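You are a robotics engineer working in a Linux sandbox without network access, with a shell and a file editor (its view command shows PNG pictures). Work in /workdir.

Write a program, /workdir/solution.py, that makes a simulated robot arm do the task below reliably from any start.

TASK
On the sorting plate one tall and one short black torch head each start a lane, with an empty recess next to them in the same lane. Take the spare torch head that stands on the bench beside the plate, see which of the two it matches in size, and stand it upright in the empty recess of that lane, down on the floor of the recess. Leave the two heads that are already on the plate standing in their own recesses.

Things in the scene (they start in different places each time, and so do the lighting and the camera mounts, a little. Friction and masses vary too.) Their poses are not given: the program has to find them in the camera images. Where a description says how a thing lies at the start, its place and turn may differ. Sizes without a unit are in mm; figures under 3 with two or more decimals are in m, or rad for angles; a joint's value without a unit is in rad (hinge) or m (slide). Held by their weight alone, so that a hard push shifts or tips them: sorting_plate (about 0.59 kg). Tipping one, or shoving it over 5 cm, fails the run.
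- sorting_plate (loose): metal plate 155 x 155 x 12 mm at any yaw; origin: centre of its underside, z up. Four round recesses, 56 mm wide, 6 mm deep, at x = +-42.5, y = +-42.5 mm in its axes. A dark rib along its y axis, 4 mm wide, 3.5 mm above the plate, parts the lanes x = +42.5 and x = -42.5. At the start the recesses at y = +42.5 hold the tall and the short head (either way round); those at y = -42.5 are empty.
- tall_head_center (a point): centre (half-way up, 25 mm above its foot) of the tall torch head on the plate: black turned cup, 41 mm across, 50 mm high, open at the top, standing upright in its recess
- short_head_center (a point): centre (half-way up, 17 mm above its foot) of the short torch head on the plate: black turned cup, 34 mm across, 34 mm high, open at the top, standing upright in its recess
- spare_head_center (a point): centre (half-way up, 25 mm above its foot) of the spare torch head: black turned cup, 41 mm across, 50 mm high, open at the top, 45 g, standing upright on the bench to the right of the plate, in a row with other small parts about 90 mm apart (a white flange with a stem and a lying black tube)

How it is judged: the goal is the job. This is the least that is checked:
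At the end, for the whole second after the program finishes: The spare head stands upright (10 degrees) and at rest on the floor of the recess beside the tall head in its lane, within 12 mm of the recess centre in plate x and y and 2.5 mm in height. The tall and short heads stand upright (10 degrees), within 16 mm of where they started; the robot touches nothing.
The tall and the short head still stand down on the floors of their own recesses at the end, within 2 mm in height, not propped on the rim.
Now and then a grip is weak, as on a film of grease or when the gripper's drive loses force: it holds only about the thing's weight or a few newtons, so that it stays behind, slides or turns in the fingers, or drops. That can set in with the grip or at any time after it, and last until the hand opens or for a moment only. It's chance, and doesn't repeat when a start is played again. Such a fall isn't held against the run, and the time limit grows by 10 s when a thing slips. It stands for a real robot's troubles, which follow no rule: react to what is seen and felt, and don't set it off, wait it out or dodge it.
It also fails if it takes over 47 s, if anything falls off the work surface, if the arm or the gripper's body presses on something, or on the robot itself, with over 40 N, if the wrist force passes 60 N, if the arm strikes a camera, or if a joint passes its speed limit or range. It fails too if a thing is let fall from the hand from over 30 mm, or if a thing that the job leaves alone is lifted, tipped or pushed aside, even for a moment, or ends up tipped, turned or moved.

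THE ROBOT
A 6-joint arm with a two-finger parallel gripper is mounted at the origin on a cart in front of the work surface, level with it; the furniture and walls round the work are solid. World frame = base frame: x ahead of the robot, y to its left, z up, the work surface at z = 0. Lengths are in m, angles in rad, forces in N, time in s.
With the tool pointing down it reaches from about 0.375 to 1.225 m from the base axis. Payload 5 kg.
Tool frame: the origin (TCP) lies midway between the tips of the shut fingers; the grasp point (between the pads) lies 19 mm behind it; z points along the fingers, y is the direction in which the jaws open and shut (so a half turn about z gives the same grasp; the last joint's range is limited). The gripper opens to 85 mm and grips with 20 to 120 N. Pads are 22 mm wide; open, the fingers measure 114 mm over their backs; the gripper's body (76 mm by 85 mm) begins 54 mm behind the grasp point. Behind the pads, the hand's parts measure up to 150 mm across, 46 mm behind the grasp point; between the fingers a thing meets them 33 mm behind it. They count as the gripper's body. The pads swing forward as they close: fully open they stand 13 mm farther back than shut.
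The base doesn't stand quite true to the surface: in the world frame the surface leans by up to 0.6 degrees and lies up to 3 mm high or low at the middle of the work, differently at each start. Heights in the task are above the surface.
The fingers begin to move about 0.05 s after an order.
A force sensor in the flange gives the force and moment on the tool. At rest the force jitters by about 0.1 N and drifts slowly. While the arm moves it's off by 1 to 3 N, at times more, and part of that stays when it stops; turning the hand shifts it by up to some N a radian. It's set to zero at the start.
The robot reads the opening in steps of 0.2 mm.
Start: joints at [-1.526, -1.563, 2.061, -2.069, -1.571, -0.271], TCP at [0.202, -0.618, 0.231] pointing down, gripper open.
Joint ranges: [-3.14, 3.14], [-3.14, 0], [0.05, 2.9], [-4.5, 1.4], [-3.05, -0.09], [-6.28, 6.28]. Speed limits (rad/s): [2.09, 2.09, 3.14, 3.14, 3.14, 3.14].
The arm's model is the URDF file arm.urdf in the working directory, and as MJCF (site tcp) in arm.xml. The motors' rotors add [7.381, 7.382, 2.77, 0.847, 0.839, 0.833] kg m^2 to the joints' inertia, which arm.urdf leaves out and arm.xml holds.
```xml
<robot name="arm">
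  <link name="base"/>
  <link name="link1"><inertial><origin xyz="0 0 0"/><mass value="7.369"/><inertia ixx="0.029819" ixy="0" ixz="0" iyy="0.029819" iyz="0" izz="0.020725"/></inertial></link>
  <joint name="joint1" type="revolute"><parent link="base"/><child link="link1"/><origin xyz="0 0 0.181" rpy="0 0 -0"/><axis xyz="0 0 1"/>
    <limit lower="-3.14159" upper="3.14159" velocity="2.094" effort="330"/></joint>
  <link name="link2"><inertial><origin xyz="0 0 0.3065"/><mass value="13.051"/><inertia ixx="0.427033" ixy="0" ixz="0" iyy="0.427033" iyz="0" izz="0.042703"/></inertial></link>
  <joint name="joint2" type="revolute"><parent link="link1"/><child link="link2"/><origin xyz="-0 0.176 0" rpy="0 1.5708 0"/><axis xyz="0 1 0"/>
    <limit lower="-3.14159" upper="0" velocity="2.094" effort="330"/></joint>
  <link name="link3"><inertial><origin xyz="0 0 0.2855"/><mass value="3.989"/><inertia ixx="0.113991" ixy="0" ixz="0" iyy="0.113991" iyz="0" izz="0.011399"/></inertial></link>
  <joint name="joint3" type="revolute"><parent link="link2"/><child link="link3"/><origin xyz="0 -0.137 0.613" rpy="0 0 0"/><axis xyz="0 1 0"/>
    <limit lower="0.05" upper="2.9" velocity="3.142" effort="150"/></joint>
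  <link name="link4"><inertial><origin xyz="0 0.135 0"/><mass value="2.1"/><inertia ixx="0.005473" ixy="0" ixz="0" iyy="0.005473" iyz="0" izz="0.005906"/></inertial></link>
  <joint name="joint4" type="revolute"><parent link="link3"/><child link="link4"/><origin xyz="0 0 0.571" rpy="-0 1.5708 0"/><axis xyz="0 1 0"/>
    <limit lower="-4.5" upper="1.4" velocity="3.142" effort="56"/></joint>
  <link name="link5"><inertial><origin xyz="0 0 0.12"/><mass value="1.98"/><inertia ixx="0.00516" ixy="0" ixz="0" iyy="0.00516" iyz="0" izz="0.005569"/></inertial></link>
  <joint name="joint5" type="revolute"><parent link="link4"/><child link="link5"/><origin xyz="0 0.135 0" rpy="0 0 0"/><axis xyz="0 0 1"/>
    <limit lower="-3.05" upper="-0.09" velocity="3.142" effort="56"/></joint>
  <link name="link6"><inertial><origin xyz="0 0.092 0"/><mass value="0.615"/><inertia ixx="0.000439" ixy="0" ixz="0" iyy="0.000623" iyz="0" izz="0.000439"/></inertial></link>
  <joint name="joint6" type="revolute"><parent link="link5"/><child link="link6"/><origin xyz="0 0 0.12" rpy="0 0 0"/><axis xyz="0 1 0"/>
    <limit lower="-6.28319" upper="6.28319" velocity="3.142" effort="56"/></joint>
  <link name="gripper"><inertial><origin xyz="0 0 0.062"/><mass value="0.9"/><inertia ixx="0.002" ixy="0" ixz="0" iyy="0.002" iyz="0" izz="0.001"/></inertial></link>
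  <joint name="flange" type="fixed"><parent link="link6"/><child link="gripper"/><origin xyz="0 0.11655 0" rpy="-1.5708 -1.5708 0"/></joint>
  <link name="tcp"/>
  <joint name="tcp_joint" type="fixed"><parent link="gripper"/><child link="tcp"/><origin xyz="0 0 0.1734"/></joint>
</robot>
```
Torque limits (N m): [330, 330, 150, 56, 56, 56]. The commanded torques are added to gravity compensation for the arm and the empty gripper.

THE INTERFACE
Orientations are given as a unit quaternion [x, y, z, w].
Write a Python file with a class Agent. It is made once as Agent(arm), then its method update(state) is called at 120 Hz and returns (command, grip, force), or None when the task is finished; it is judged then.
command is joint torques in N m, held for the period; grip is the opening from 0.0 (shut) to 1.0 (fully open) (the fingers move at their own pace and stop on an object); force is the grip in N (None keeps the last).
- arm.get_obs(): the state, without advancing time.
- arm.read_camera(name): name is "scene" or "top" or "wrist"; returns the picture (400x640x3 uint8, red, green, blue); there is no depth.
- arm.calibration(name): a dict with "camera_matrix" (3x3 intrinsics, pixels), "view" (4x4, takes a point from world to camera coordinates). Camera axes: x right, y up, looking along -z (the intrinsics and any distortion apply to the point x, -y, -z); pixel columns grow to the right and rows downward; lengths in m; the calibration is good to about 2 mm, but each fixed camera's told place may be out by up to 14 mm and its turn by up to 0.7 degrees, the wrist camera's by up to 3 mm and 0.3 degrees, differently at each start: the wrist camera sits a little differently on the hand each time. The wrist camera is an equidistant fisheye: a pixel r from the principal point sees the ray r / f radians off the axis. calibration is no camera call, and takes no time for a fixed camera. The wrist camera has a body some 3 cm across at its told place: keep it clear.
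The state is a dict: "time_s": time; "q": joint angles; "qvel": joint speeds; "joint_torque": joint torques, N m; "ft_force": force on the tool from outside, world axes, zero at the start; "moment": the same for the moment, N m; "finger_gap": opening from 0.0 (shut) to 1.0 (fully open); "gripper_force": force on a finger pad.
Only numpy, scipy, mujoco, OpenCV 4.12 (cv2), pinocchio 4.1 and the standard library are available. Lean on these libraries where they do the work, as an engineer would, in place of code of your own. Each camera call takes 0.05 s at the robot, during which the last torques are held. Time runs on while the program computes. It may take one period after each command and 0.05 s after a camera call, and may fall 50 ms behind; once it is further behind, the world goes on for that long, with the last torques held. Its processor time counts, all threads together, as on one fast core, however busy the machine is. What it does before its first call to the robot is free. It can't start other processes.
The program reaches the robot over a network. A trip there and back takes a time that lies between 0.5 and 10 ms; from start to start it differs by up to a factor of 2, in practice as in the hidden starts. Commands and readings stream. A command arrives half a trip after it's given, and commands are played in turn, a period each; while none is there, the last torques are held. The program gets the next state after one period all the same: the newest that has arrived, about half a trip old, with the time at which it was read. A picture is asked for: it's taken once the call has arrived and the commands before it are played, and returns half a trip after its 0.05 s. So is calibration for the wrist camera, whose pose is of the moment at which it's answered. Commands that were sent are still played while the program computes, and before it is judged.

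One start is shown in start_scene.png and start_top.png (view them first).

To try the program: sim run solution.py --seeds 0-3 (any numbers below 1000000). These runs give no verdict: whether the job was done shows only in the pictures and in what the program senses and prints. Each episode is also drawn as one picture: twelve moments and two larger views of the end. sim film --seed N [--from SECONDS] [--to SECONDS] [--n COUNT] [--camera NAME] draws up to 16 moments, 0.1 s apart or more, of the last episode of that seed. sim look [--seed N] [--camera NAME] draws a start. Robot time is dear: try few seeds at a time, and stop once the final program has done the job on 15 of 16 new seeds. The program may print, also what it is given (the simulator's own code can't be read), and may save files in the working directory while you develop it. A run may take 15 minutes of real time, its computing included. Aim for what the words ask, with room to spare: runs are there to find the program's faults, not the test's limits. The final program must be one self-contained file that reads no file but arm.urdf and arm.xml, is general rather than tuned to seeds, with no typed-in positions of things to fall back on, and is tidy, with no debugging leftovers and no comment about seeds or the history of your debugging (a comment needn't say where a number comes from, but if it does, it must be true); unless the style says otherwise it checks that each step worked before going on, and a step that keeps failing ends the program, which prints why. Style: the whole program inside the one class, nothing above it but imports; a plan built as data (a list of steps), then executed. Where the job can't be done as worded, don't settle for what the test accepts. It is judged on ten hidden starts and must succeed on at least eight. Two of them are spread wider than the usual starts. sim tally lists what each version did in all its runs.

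View /workdir/start_scene.png

View /workdir/start_top.png

```bash
cd /workdir; ls -la; cat arm.xml; sim --help; sim run --help; sim look --help; nproc
```

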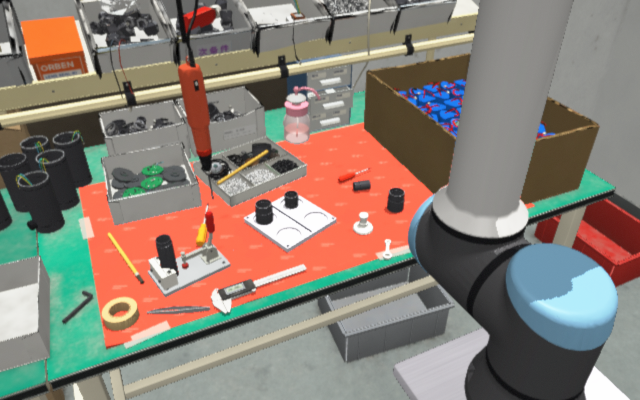

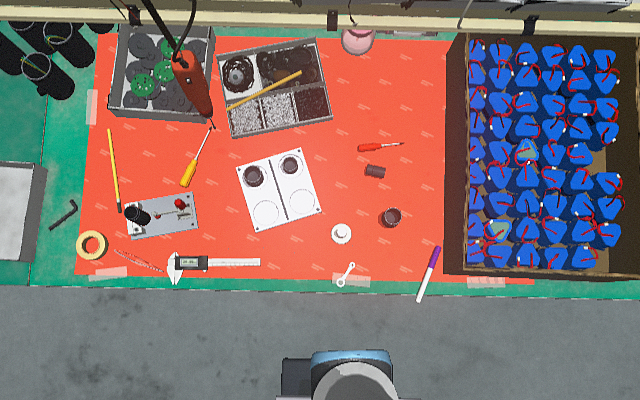

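```text
total 844
drwxr-xr-x  3 agent agent   4096 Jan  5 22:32 .
drwxr-xr-x 23 root  root    4096 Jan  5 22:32 ..
-rw-r--r--  1 agent agent   2861 Jan  1  1970 arm.urdf
-rw-r--r--  1 agent agent   1916 Jan  1  1970 arm.xml
drwxr-xr-x  2 agent agent   4096 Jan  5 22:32 pics
-rw-r--r--  1 agent agent 361652 Jan  1  1970 start_scene.png
-rw-r--r--  1 agent agent 475944 Jan  1  1970 start_top.png
<mujoco model="arm">
  <compiler angle="radian" eulerseq="XYZ"/>
  <worldbody>
    <body name="link1" pos="0 0 0.181" euler="0 0 -0">
      <joint name="joint1" axis="0 0 1" range="-3.14159 3.14159" armature="7.38"/>
      <inertial pos="0 0 0" mass="7.369" fullinertia="0.029819 0.029819 0.020725 0 0 0"/>
      <body name="link2" pos="-0 0.176 0" euler="0 1.5708 0">
        <joint name="joint2" axis="0 1 0" range="-3.14159 0" armature="7.38"/>
        <inertial pos="0 0 0.3065" mass="13.051" fullinertia="0.427033 0.427033 0.042703 0 0 0"/>
        <body name="link3" pos="0 -0.137 0.613" euler="0 0 0">
          <joint name="joint3" axis="0 1 0" range="0.05 2.9" armature="2.77"/>
          <inertial pos="0 0 0.2855" mass="3.989" fullinertia="0.113991 0.113991 0.011399 0 0 0"/>
          <body name="link4" pos="0 0 0.571" euler="-0 1.5708 0">
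            <joint name="joint4" axis="0 1 0" range="-4.5 1.4" armature="0.847"/>
            <inertial pos="0 0.135 0" mass="2.1" fullinertia="0.005473 0.005473 0.005906 0 0 0"/>
            <body name="link5" pos="0 0.135 0" euler="0 0 0">
              <joint name="joint5" axis="0 0 1" range="-3.05 -0.09" armature="0.839"/>
              <inertial pos="0 0 0.12" mass="1.98" fullinertia="0.00516 0.00516 0.005569 0 0 0"/>
              <body name="link6" pos="0 0 0.12" euler="0 0 0">
                <joint name="joint6" axis="0 1 0" range="-6.28319 6.28319" armature="0.833"/>
                <inertial pos="0 0.092 0" mass="0.615" fullinertia="0.000439 0.000623 0.000439 0 0 0"/>
                <body name="gripper" pos="0 0.11655 0" euler="-1.5708 -1.5708 0">
                  <inertial pos="0 0 0.062" mass="0.9" diaginertia="0.002 0.002 0.001"/>
                  <site name="tcp" pos="0 0 0.1734"/>
                </body>
              </body>
            </body>
          </body>
        </body>
      </body>
    </body>
  </worldbody>
</mujoco>usage: sim [-h] {run,look,film,tally} ...

positional arguments:
  {run,look,film,tally}

options:
  -h, --help            show this help message and exit
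usage: sim run [-h] [--seeds SEEDS] [--film] program

positional arguments:
  program

options:
  -h, --help     show this help message and exit
  --seeds SEEDS
  --film
usage: sim look [-h] [--seed SEED] [--camera CAMERA]

options:
  -h, --help       show this help message and exit
  --seed SEED
  --camera CAMERA
4
```

```bash
cd /workdir; for s in 0 1 2 3 4 5 6 7 8 9 10 11; do sim look --seed $s --camera top; done; sim look --seed 0 --camera wrist; sim look --seed 0; ls pics
```

```text
picture: /workdir/pics/look_1.png
picture: /workdir/pics/look_2.png
picture: /workdir/pics/look_3.png
picture: /workdir/pics/look_4.png
picture: /workdir/pics/look_5.png
picture: /workdir/pics/look_6.png
picture: /workdir/pics/look_7.png
picture: /workdir/pics/look_8.png
picture: /workdir/pics/look_9.png
picture: /workdir/pics/look_10.png
picture: /workdir/pics/look_11.png
picture: /workdir/pics/look_12.png
picture: /workdir/pics/look_13.png
picture: /workdir/pics/look_14.png
look_1.png
look_10.png
look_11.png
look_12.png
look_13.png
look_14.png
look_2.png
look_3.png
look_4.png
look_5.png
look_6.png
look_7.png
look_8.png
look_9.png
```

```bash
cd /workdir; python3 -c "
import cv2,numpy as np
I=[cv2.imread(f'pics/look_{i}.png') for i in range(1,15)]
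print([i.shape for i in I])
cv2.imwrite('m.png',np.vstack([np.hstack(I[i:i+3]) for i in range(0,12,3)]))
cv2.imwrite('m2.png',np.hstack(I[12:]))"
```

View /workdir/m.png

View /workdir/m2.png

```text
[(400, 640, 3), (400, 640, 3), (400, 640, 3), (400, 640, 3), (400, 640, 3), (400, 640, 3), (400, 640, 3), (400, 640, 3), (400, 640, 3), (400, 640, 3), (400, 640, 3), (400, 640, 3), (400, 640, 3), (400, 640, 3)]
```

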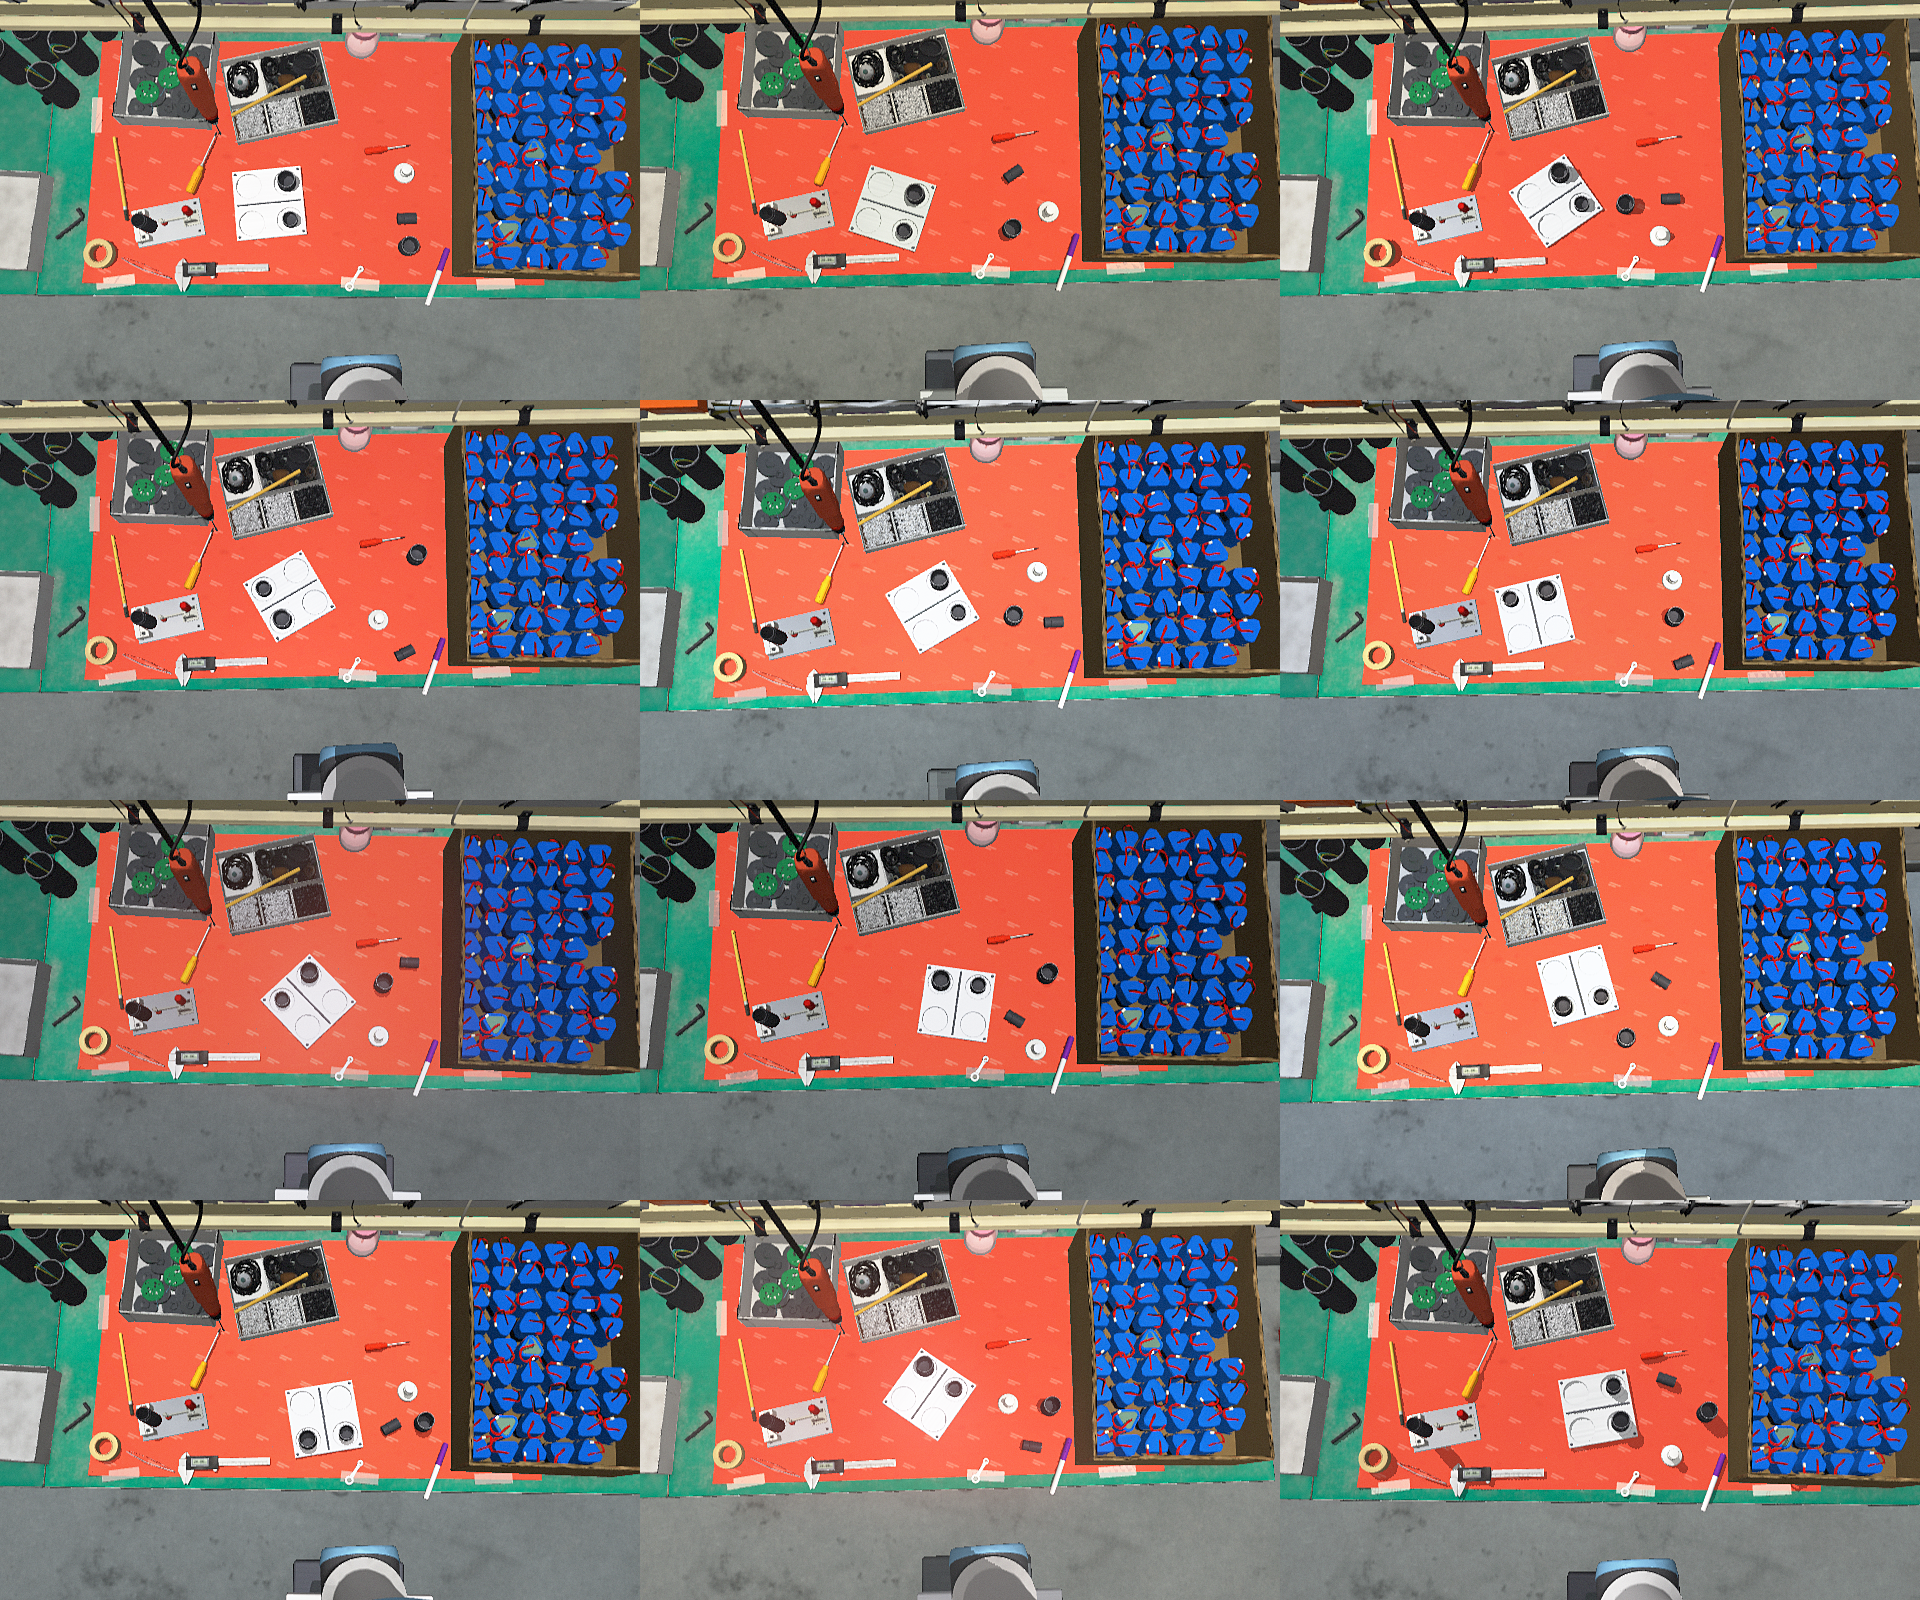

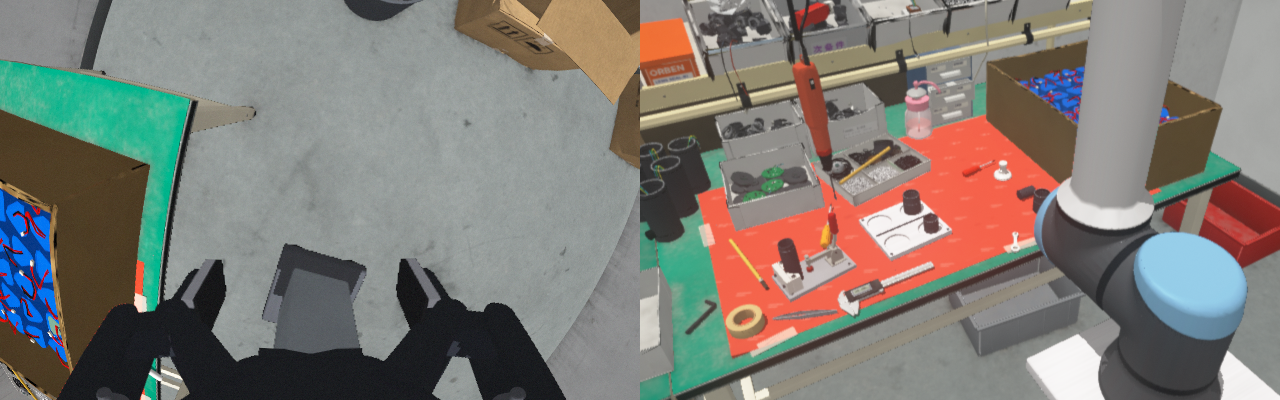

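```bash
cd /workdir; mkdir -p dev; cat > dev/p0.py <<'E'
import numpy as np, pickle
class Agent:
    def __init__(s,arm):
        d={'obs':arm.get_obs()}
        for n in ('top','scene','wrist'):
            d[n]=(arm.read_camera(n),arm.calibration(n)); print(n,d[n][1])
        print(d['obs'],arm.get_obs())
        pickle.dump(d,open('p0.pkl','wb'))
    def update(s,st): return None
E
sim run dev/p0.py --seeds 0; ls; sim tally
cat > dev/a.py <<'E'
import pickle,numpy as np,mujoco
np.set_printoptions(precision=4,suppress=True)
d=pickle.load(open('p0.pkl','rb'))
m=mujoco.MjModel.from_xml_path('arm.xml');D=mujoco.MjData(m);D.qpos[:]=d['obs']['q'];mujoco.mj_forward(m,D)
T=np.eye(4);T[:3,:3]=D.site_xmat[0].reshape(3,3);T[:3,3]=D.site_xpos[0];print(T)
for n in('top','scene','wrist'):print(n,np.linalg.inv(d[n][1]['view']))
print(np.linalg.inv(T)@np.linalg.inv(d['wrist'][1]['view']))
print(D.xpos)
E
python3 dev/a.py
```

```text
seed 0: ran (1.46 s)
  peaks (forces smoothed over 0.04 s; joint_speed as a share of its limit): {'wrist_N': 0.38, 'joint_speed': 0.0}
  printed:
    top {'camera_matrix': array([[604.2039683 ,   0.        , 318.48815419],
           [  0.        , 604.2039683 , 201.88872571],
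           [  0.        ,   0.        ,   1.        ]]), 'view': array([[-0.00308268, -0.99998748, -0.00394083,  0.09327363],
           [ 0.98602625, -0.00369599,  0.16654902, -0.58464455],
           [-0.16656151, -0.00337235,  0.9860253 , -1.27367007],
           [ 0.        ,  0.        ,  0.        ,  1.        ]])}
    scene {'camera_matrix': array([[536.18537677,   0.        , 324.40336379],
           [  0.        , 536.18537677, 199.10015238],
           [  0.        ,   0.        ,   1.        ]]), 'view': array([[-0.47802044, -0.87779942, -0.03105862,  0.31005465],
           [ 0.52020818, -0.31142539,  0.79523435, -0.30405848],
           [-0.70772869,  0.36398133,  0.60550614, -0.89531603],
           [ 0.        ,  0.        ,  0.        ,  1.        ]])}
    wrist {'camera_matrix': array([[311.02959019,   0.        , 312.94140202],
           [  0.        , 311.02959019, 200.88355927],
           [  0.        ,   0.        ,   1.        ]]), 'view': array([[-9.50711381e-01, -3.10077072e-01, -2.81245542e-04,
            -1.33977170e-03],
           [ 2.95738541e-01, -9.06475377e-01, -3.01398585e-01,
            -5.79022479e-01],
           [ 9.32018484e-02, -2.86626240e-01,  9.53498198e-01,
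            -5.75080189e-01],
           [ 0.00000000e+00,  0.00000000e+00,  0.00000000e+00,
             1.00000000e+00]])}
    {'time_s': 0.0, 'q': array([-1.52600296, -1.5629224 ,  2.06205012, -2.06851701, -1.5708    ,
           -0.27101208]), 'qvel': array([ 0.00162983, -0.00094193, -0.00329221, -0.00136712, -0.00271536,
           -0.00010501]), 'joint_torque': array([-1.69734361e-01, -4.17582622e+01, -4.15568950e+01, -4.13527724e+00,
           -2.06961972e-03,  5.00363725e-03]), 'ft_force': array([0., 0., 0.]), 'moment': array([-6.15304141e-05, -8.65752584e-04,  5.23702742e-04]), 'gripper_force': 0.0, 'finger_gap': 1.0004683840749415} {'time_s': 0.1583, 'q': array([-1.52600389, -1.56292597,  2.06203555, -2.06852148, -1.57079305,
           -0.27099737]), 'qvel': array([ 1.50815359e-03,  1.62605299e-04,  5.11495576e-04,  2.32783737e-03,
           -5.23923056e-05, -3.16283469e-03]), 'joint_torque': array([-1.81252162e-01, -4.17953634e+01, -4.15654127e+01, -4.12437253e+00,
            5.95216891e-03,  4.22366289e-03]), 'ft_force': array([-0.11893248,  0.09138414, -0.10656931]), 'moment': array([0.00359816, 0.00530828, 0.0005443 ]), 'gripper_force': 0.0, 'finger_gap': 1.0004683840749415}
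1 run
arm.urdf
arm.xml
dev
m.png
m2.png
p0.pkl
pics
start_scene.png
start_top.png
version 1, dev/p0.py: 1 runs, on seeds 0; peak wrist force 0 N, highest fall 0 mm, largest shift of a thing to be left alone 0 mm
The program as it stands hasn't run.
[[ 0.3106 -0.9505 -0.0001  0.2018]
 [-0.9505 -0.3106  0.0014 -0.6173]
 [-0.0014 -0.0004 -1.      0.2305]
 [ 0.      0.      0.      1.    ]]
top [[-0.0031  0.986  -0.1666  0.3646]
 [-1.     -0.0037 -0.0034  0.0868]
 [-0.0039  0.1665  0.986   1.3536]
 [ 0.      0.      0.      1.    ]]
scene [[-0.478   0.5202 -0.7077 -0.3273]
 [-0.8778 -0.3114  0.364   0.5034]
 [-0.0311  0.7952  0.6055  0.7935]
 [ 0.      0.      0.      1.    ]]
wrist [[-0.9507  0.2957  0.0932  0.2236]
 [-0.3101 -0.9065 -0.2866 -0.6901]
 [-0.0003 -0.3014  0.9535  0.3738]
 [ 0.      0.      0.      1.    ]]
[[-0.0005  0.9539  0.3001  0.0757]
 [ 1.      0.0005  0.0001  0.0019]
 [-0.0001  0.3001 -0.9539 -0.1434]
 [ 0.      0.      0.      1.    ]]
[[ 0.      0.      0.    ]
 [ 0.      0.      0.181 ]
 [ 0.1758  0.0079  0.181 ]
 [ 0.0392 -0.0031  0.794 ]
 [ 0.0616 -0.5039  0.5207]
 [ 0.1965 -0.4979  0.5207]
 [ 0.2019 -0.6177  0.5205]
 [ 0.2019 -0.6176  0.4039]]
```

```bash
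cd /workdir; cat > dev/a.py <<'E'
import pickle,numpy as np,cv2
np.set_printoptions(precision=4,suppress=True)
d=pickle.load(open('p0.pkl','rb'))
cv2.imwrite('m.png',np.vstack([cv2.resize(d[n][0][...,::-1],None,fx=2.5,fy=2.5,interpolation=cv2.INTER_CUBIC) for n in('top','scene')]))
def ray(n,u,v):
    K=d[n][1]['camera_matrix'];T=np.linalg.inv(d[n][1]['view'])
    r=T[:3,:3]@[(u-K[0,2])/K[0,0],-(v-K[1,2])/K[0,0],-1];return T[:3,3],r/np.linalg.norm(r)
def tri(a,b):
    A=0;B=0
    for o,r in(ray('top',*a),ray('scene',*b)):
        P=np.eye(3)-np.outer(r,r);A=A+P;B=B+P@o
    return np.linalg.solve(A,B)
def pl(u,v,z=0):
    o,r=ray('top',u,v);return o+r*(z-o[2])/r[2]
print('box top far',tri((471,33),(347,61)))
print('box foot',pl(452,42),pl(452,277),'top near',pl(471,272,.16))
print('driver tip',tri((219,133),(194,198)),'top',tri((185,58),(165,62)))
print('plate',pl(269,203),'spare',pl(408,245,.025),pl(403,172),'fixture',pl(160,220),'mat',pl(83,283),pl(105,42), 'edge',pl(350,295))
print('clamp',tri((189,210),(193,210)))
E
python3 dev/a.py
```

View /workdir/m.png

```text
box top far [ 0.9124 -0.2231  0.1869]
box foot [ 0.9774 -0.227   0.    ] [ 0.4228 -0.2049  0.    ] top near [ 0.4255 -0.2081  0.16  ]
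driver tip [0.7478 0.3124 0.0197] top [0.783  0.3097 0.3558]
plate [0.5911 0.2039 0.    ] spare [ 0.492  -0.1055  0.025 ] [ 0.662  -0.1023  0.    ] fixture [0.5531 0.4502 0.    ] mat [0.4122 0.616  0.    ] [0.9814 0.5988 0.    ] edge [0.3839 0.0223 0.    ]
clamp [0.5538 0.3528 0.1311]
```

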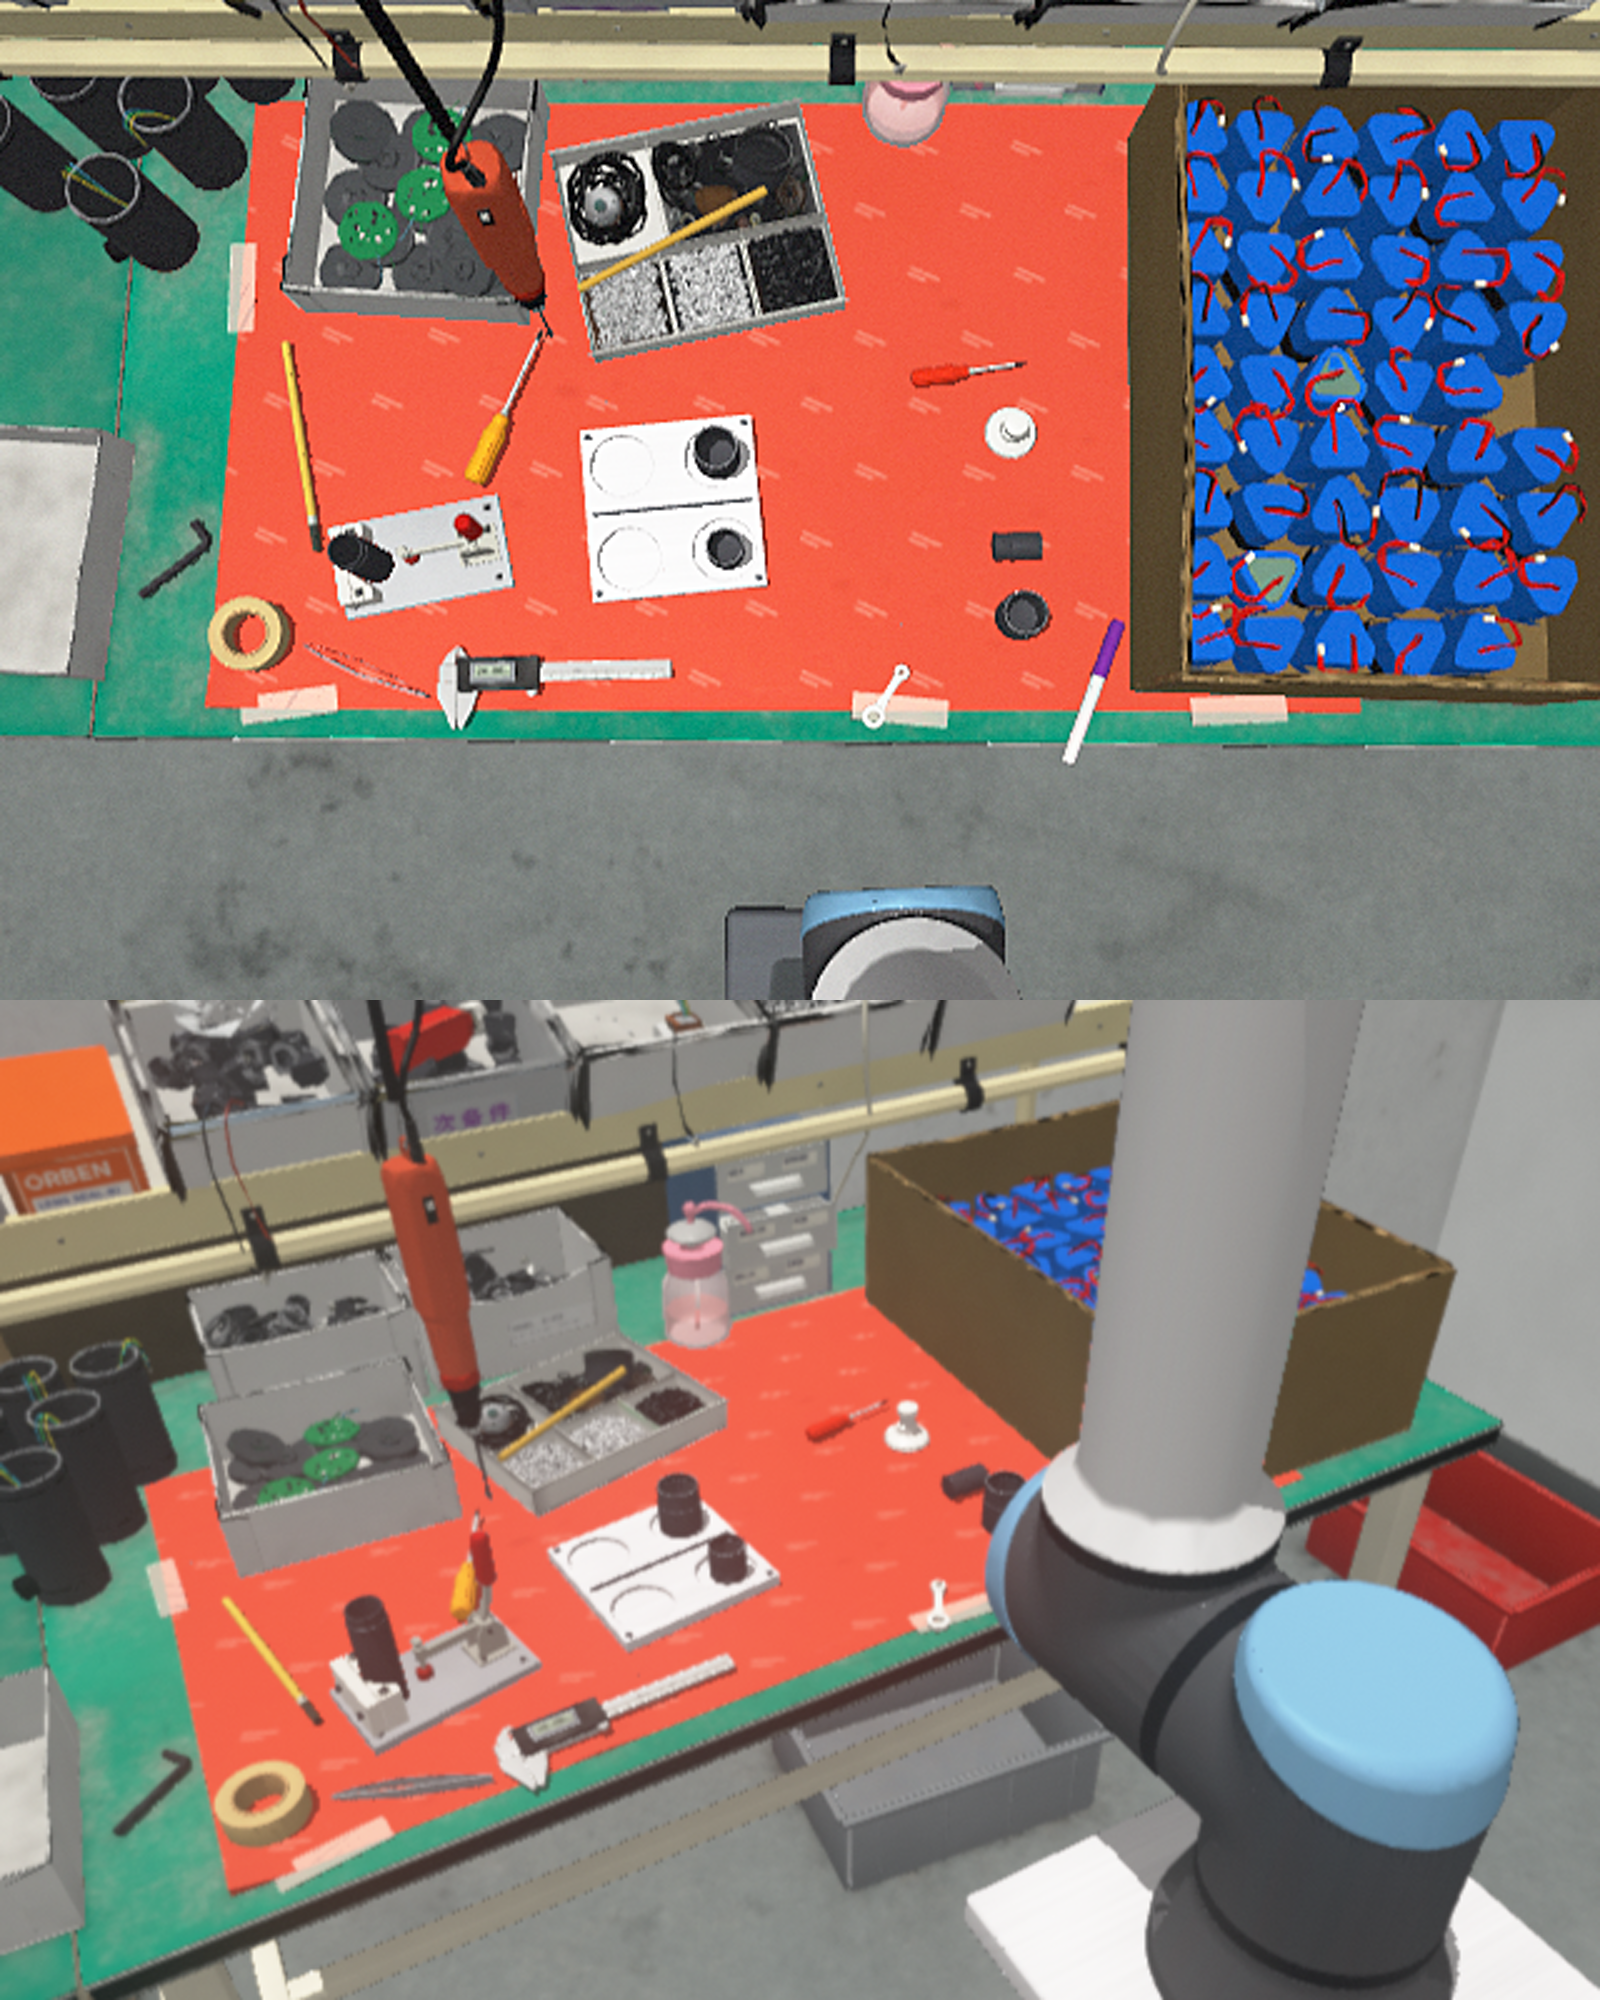

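```bash
cd /workdir; cat > dev/p1.py <<'E'
import numpy as np, pickle, mujoco
from scipy.spatial.transform import Rotation as Rot
class Agent:
    def __init__(s,arm):
        s.m=mujoco.MjModel.from_xml_path('arm.xml');s.m.opt.gravity[:]=0;s.d=mujoco.MjData(s.m)
        s.m.opt.disableflags|=mujoco.mjtDisableBit.mjDSBL_CONSTRAINT
        s.arm=arm;s.st=arm.get_obs();s.q=s.st['q'].copy();s.I=np.zeros(6);s.g=1.;s.log=[];s.pics=[];s.run=s.main()
    def fk(s,q):
        s.d.qpos[:]=q;mujoco.mj_kinematics(s.m,s.d);mujoco.mj_comPos(s.m,s.d);return s.d.site_xpos[0].copy(),s.d.site_xmat[0].reshape(3,3).copy()
    def ik(s,p,R,q):
        q=q.copy();J=np.zeros((6,6))
        for i in range(30):
            a,b=s.fk(q);e=np.r_[p-a,Rot.from_matrix(R@b.T).as_rotvec()]
            if abs(e).max()<1e-6:break
            mujoco.mj_jacSite(s.m,s.d,J[:3],J[3:],0);q+=np.clip(np.linalg.solve(J,e),-.3,.3)
        return q
    def servo(s,q,v,a):
        e=q-s.st['q'];s.I+=e/120*1500
        s.d.qpos[:]=s.st['q'];s.d.qvel[:]=v;s.d.qacc[:]=a+400*e+32*(v-s.st['qvel'])+s.I
        mujoco.mj_inverse(s.m,s.d);t=s.d.qfrc_inverse.copy()
        s.log.append((s.st,q,v,a,t));return t
    def move(s,p,psi,T,w=.4):
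        from scipy.interpolate import CubicSpline
        p0,R0=s.fk(s.q);y0=np.arctan2(R0[1,0],R0[0,0]);Q=[s.q];U=np.linspace(0,1,12)
        for u in U[1:]:
            y=y0+(psi-y0)*u;c,n=np.cos(y),np.sin(y)
            Q.append(s.ik(p0+(np.array(p)-p0)*u,np.array([[c,n,0],[n,-c,0],[0,0,-1]]),Q[-1]))
        S=CubicSpline(U,Q);yield from s.wait(.03);t0=s.st['time_s']
        while (x:=(s.st['time_s']-t0)/T)<1:
            u=10*x**3-15*x**4+6*x**5;du=30*x*x*(1-x)**2/T;dd=60*x*(1-x)*(1-2*x)/T/T
            yield s.servo(S(u),S(u,1)*du,S(u,2)*du*du+S(u,1)*dd)
        s.q=Q[-1];yield from s.wait(w)
    def wait(s,T):
        t0=s.st['time_s']
        while s.st['time_s']<t0+T: yield s.servo(s.q,np.zeros(6),np.zeros(6))
    def pic(s):
        s.pics.append((s.arm.read_camera('wrist'),s.arm.calibration('wrist'),s.arm.get_obs()))
    def main(s):
        yield from s.move([.3,-.5,.31],-1.,1,0)
        yield from s.move([.591,.12,.31],0,2);s.pic()
        yield from s.move([.591,.12,.31],3.1,2.4);s.pic()
        yield from s.move([.492,-.105,.22],1.57,2);s.pic()
        yield from s.move([.492,-.105,.10],1.57,1);s.pic()
        yield from s.move([.492,-.105,.10],.7,1);s.pic()
        yield from s.move([.492,-.105,.016],.7,1.5);s.pic()
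        s.g=0;yield from s.wait(1);s.pic()
        yield from s.move([.492,-.105,.04],.7,1);s.pic()
        yield from s.move([.492,-.105,.09],.7,1)
        yield from s.move([.545,.243,.09],.7,2)
        yield from s.move([.545,.243,.04],.7,1);s.pic()
        yield from s.move([.545,.243,.028],.7,1);s.g=.8
        yield from s.wait(.8);s.pic()
        yield from s.move([.545,.243,.1],.7,1);s.pic()
        yield from s.move([.55,.17,.23],.7,1);s.pic()
        pickle.dump((s.log,s.pics),open('p1.pkl','wb'))
    def update(s,st):
        s.st=st;t=next(s.run,None)
        return None if t is None else (t,s.g,40)
E
sim run dev/p1.py --seeds 0; python3 -c "
import pickle,cv2,numpy as np
L,P=pickle.load(open('p1.pkl','rb'));I=[p[0][...,::-1] for p in P]
cv2.imwrite('m.png',np.vstack([np.hstack(I[i:i+3]) for i in range(0,12,3)]))"; python3 -c "import matplotlib"
```

View /workdir/m.png

```text
seed 0: ran (28.21 s, 0.21 s of it while the program computed)
  peaks (forces smoothed over 0.04 s; joint_speed as a share of its limit): {'wrist_N': 9.33, 'joint_speed': 0.77}
seed 0 drawn, picture: /workdir/pics/film_2_0.png
1 run
Traceback (most recent call last):
  File "<string>", line 1, in <module>
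    import matplotlib
ModuleNotFoundError: No module named 'matplotlib'
```

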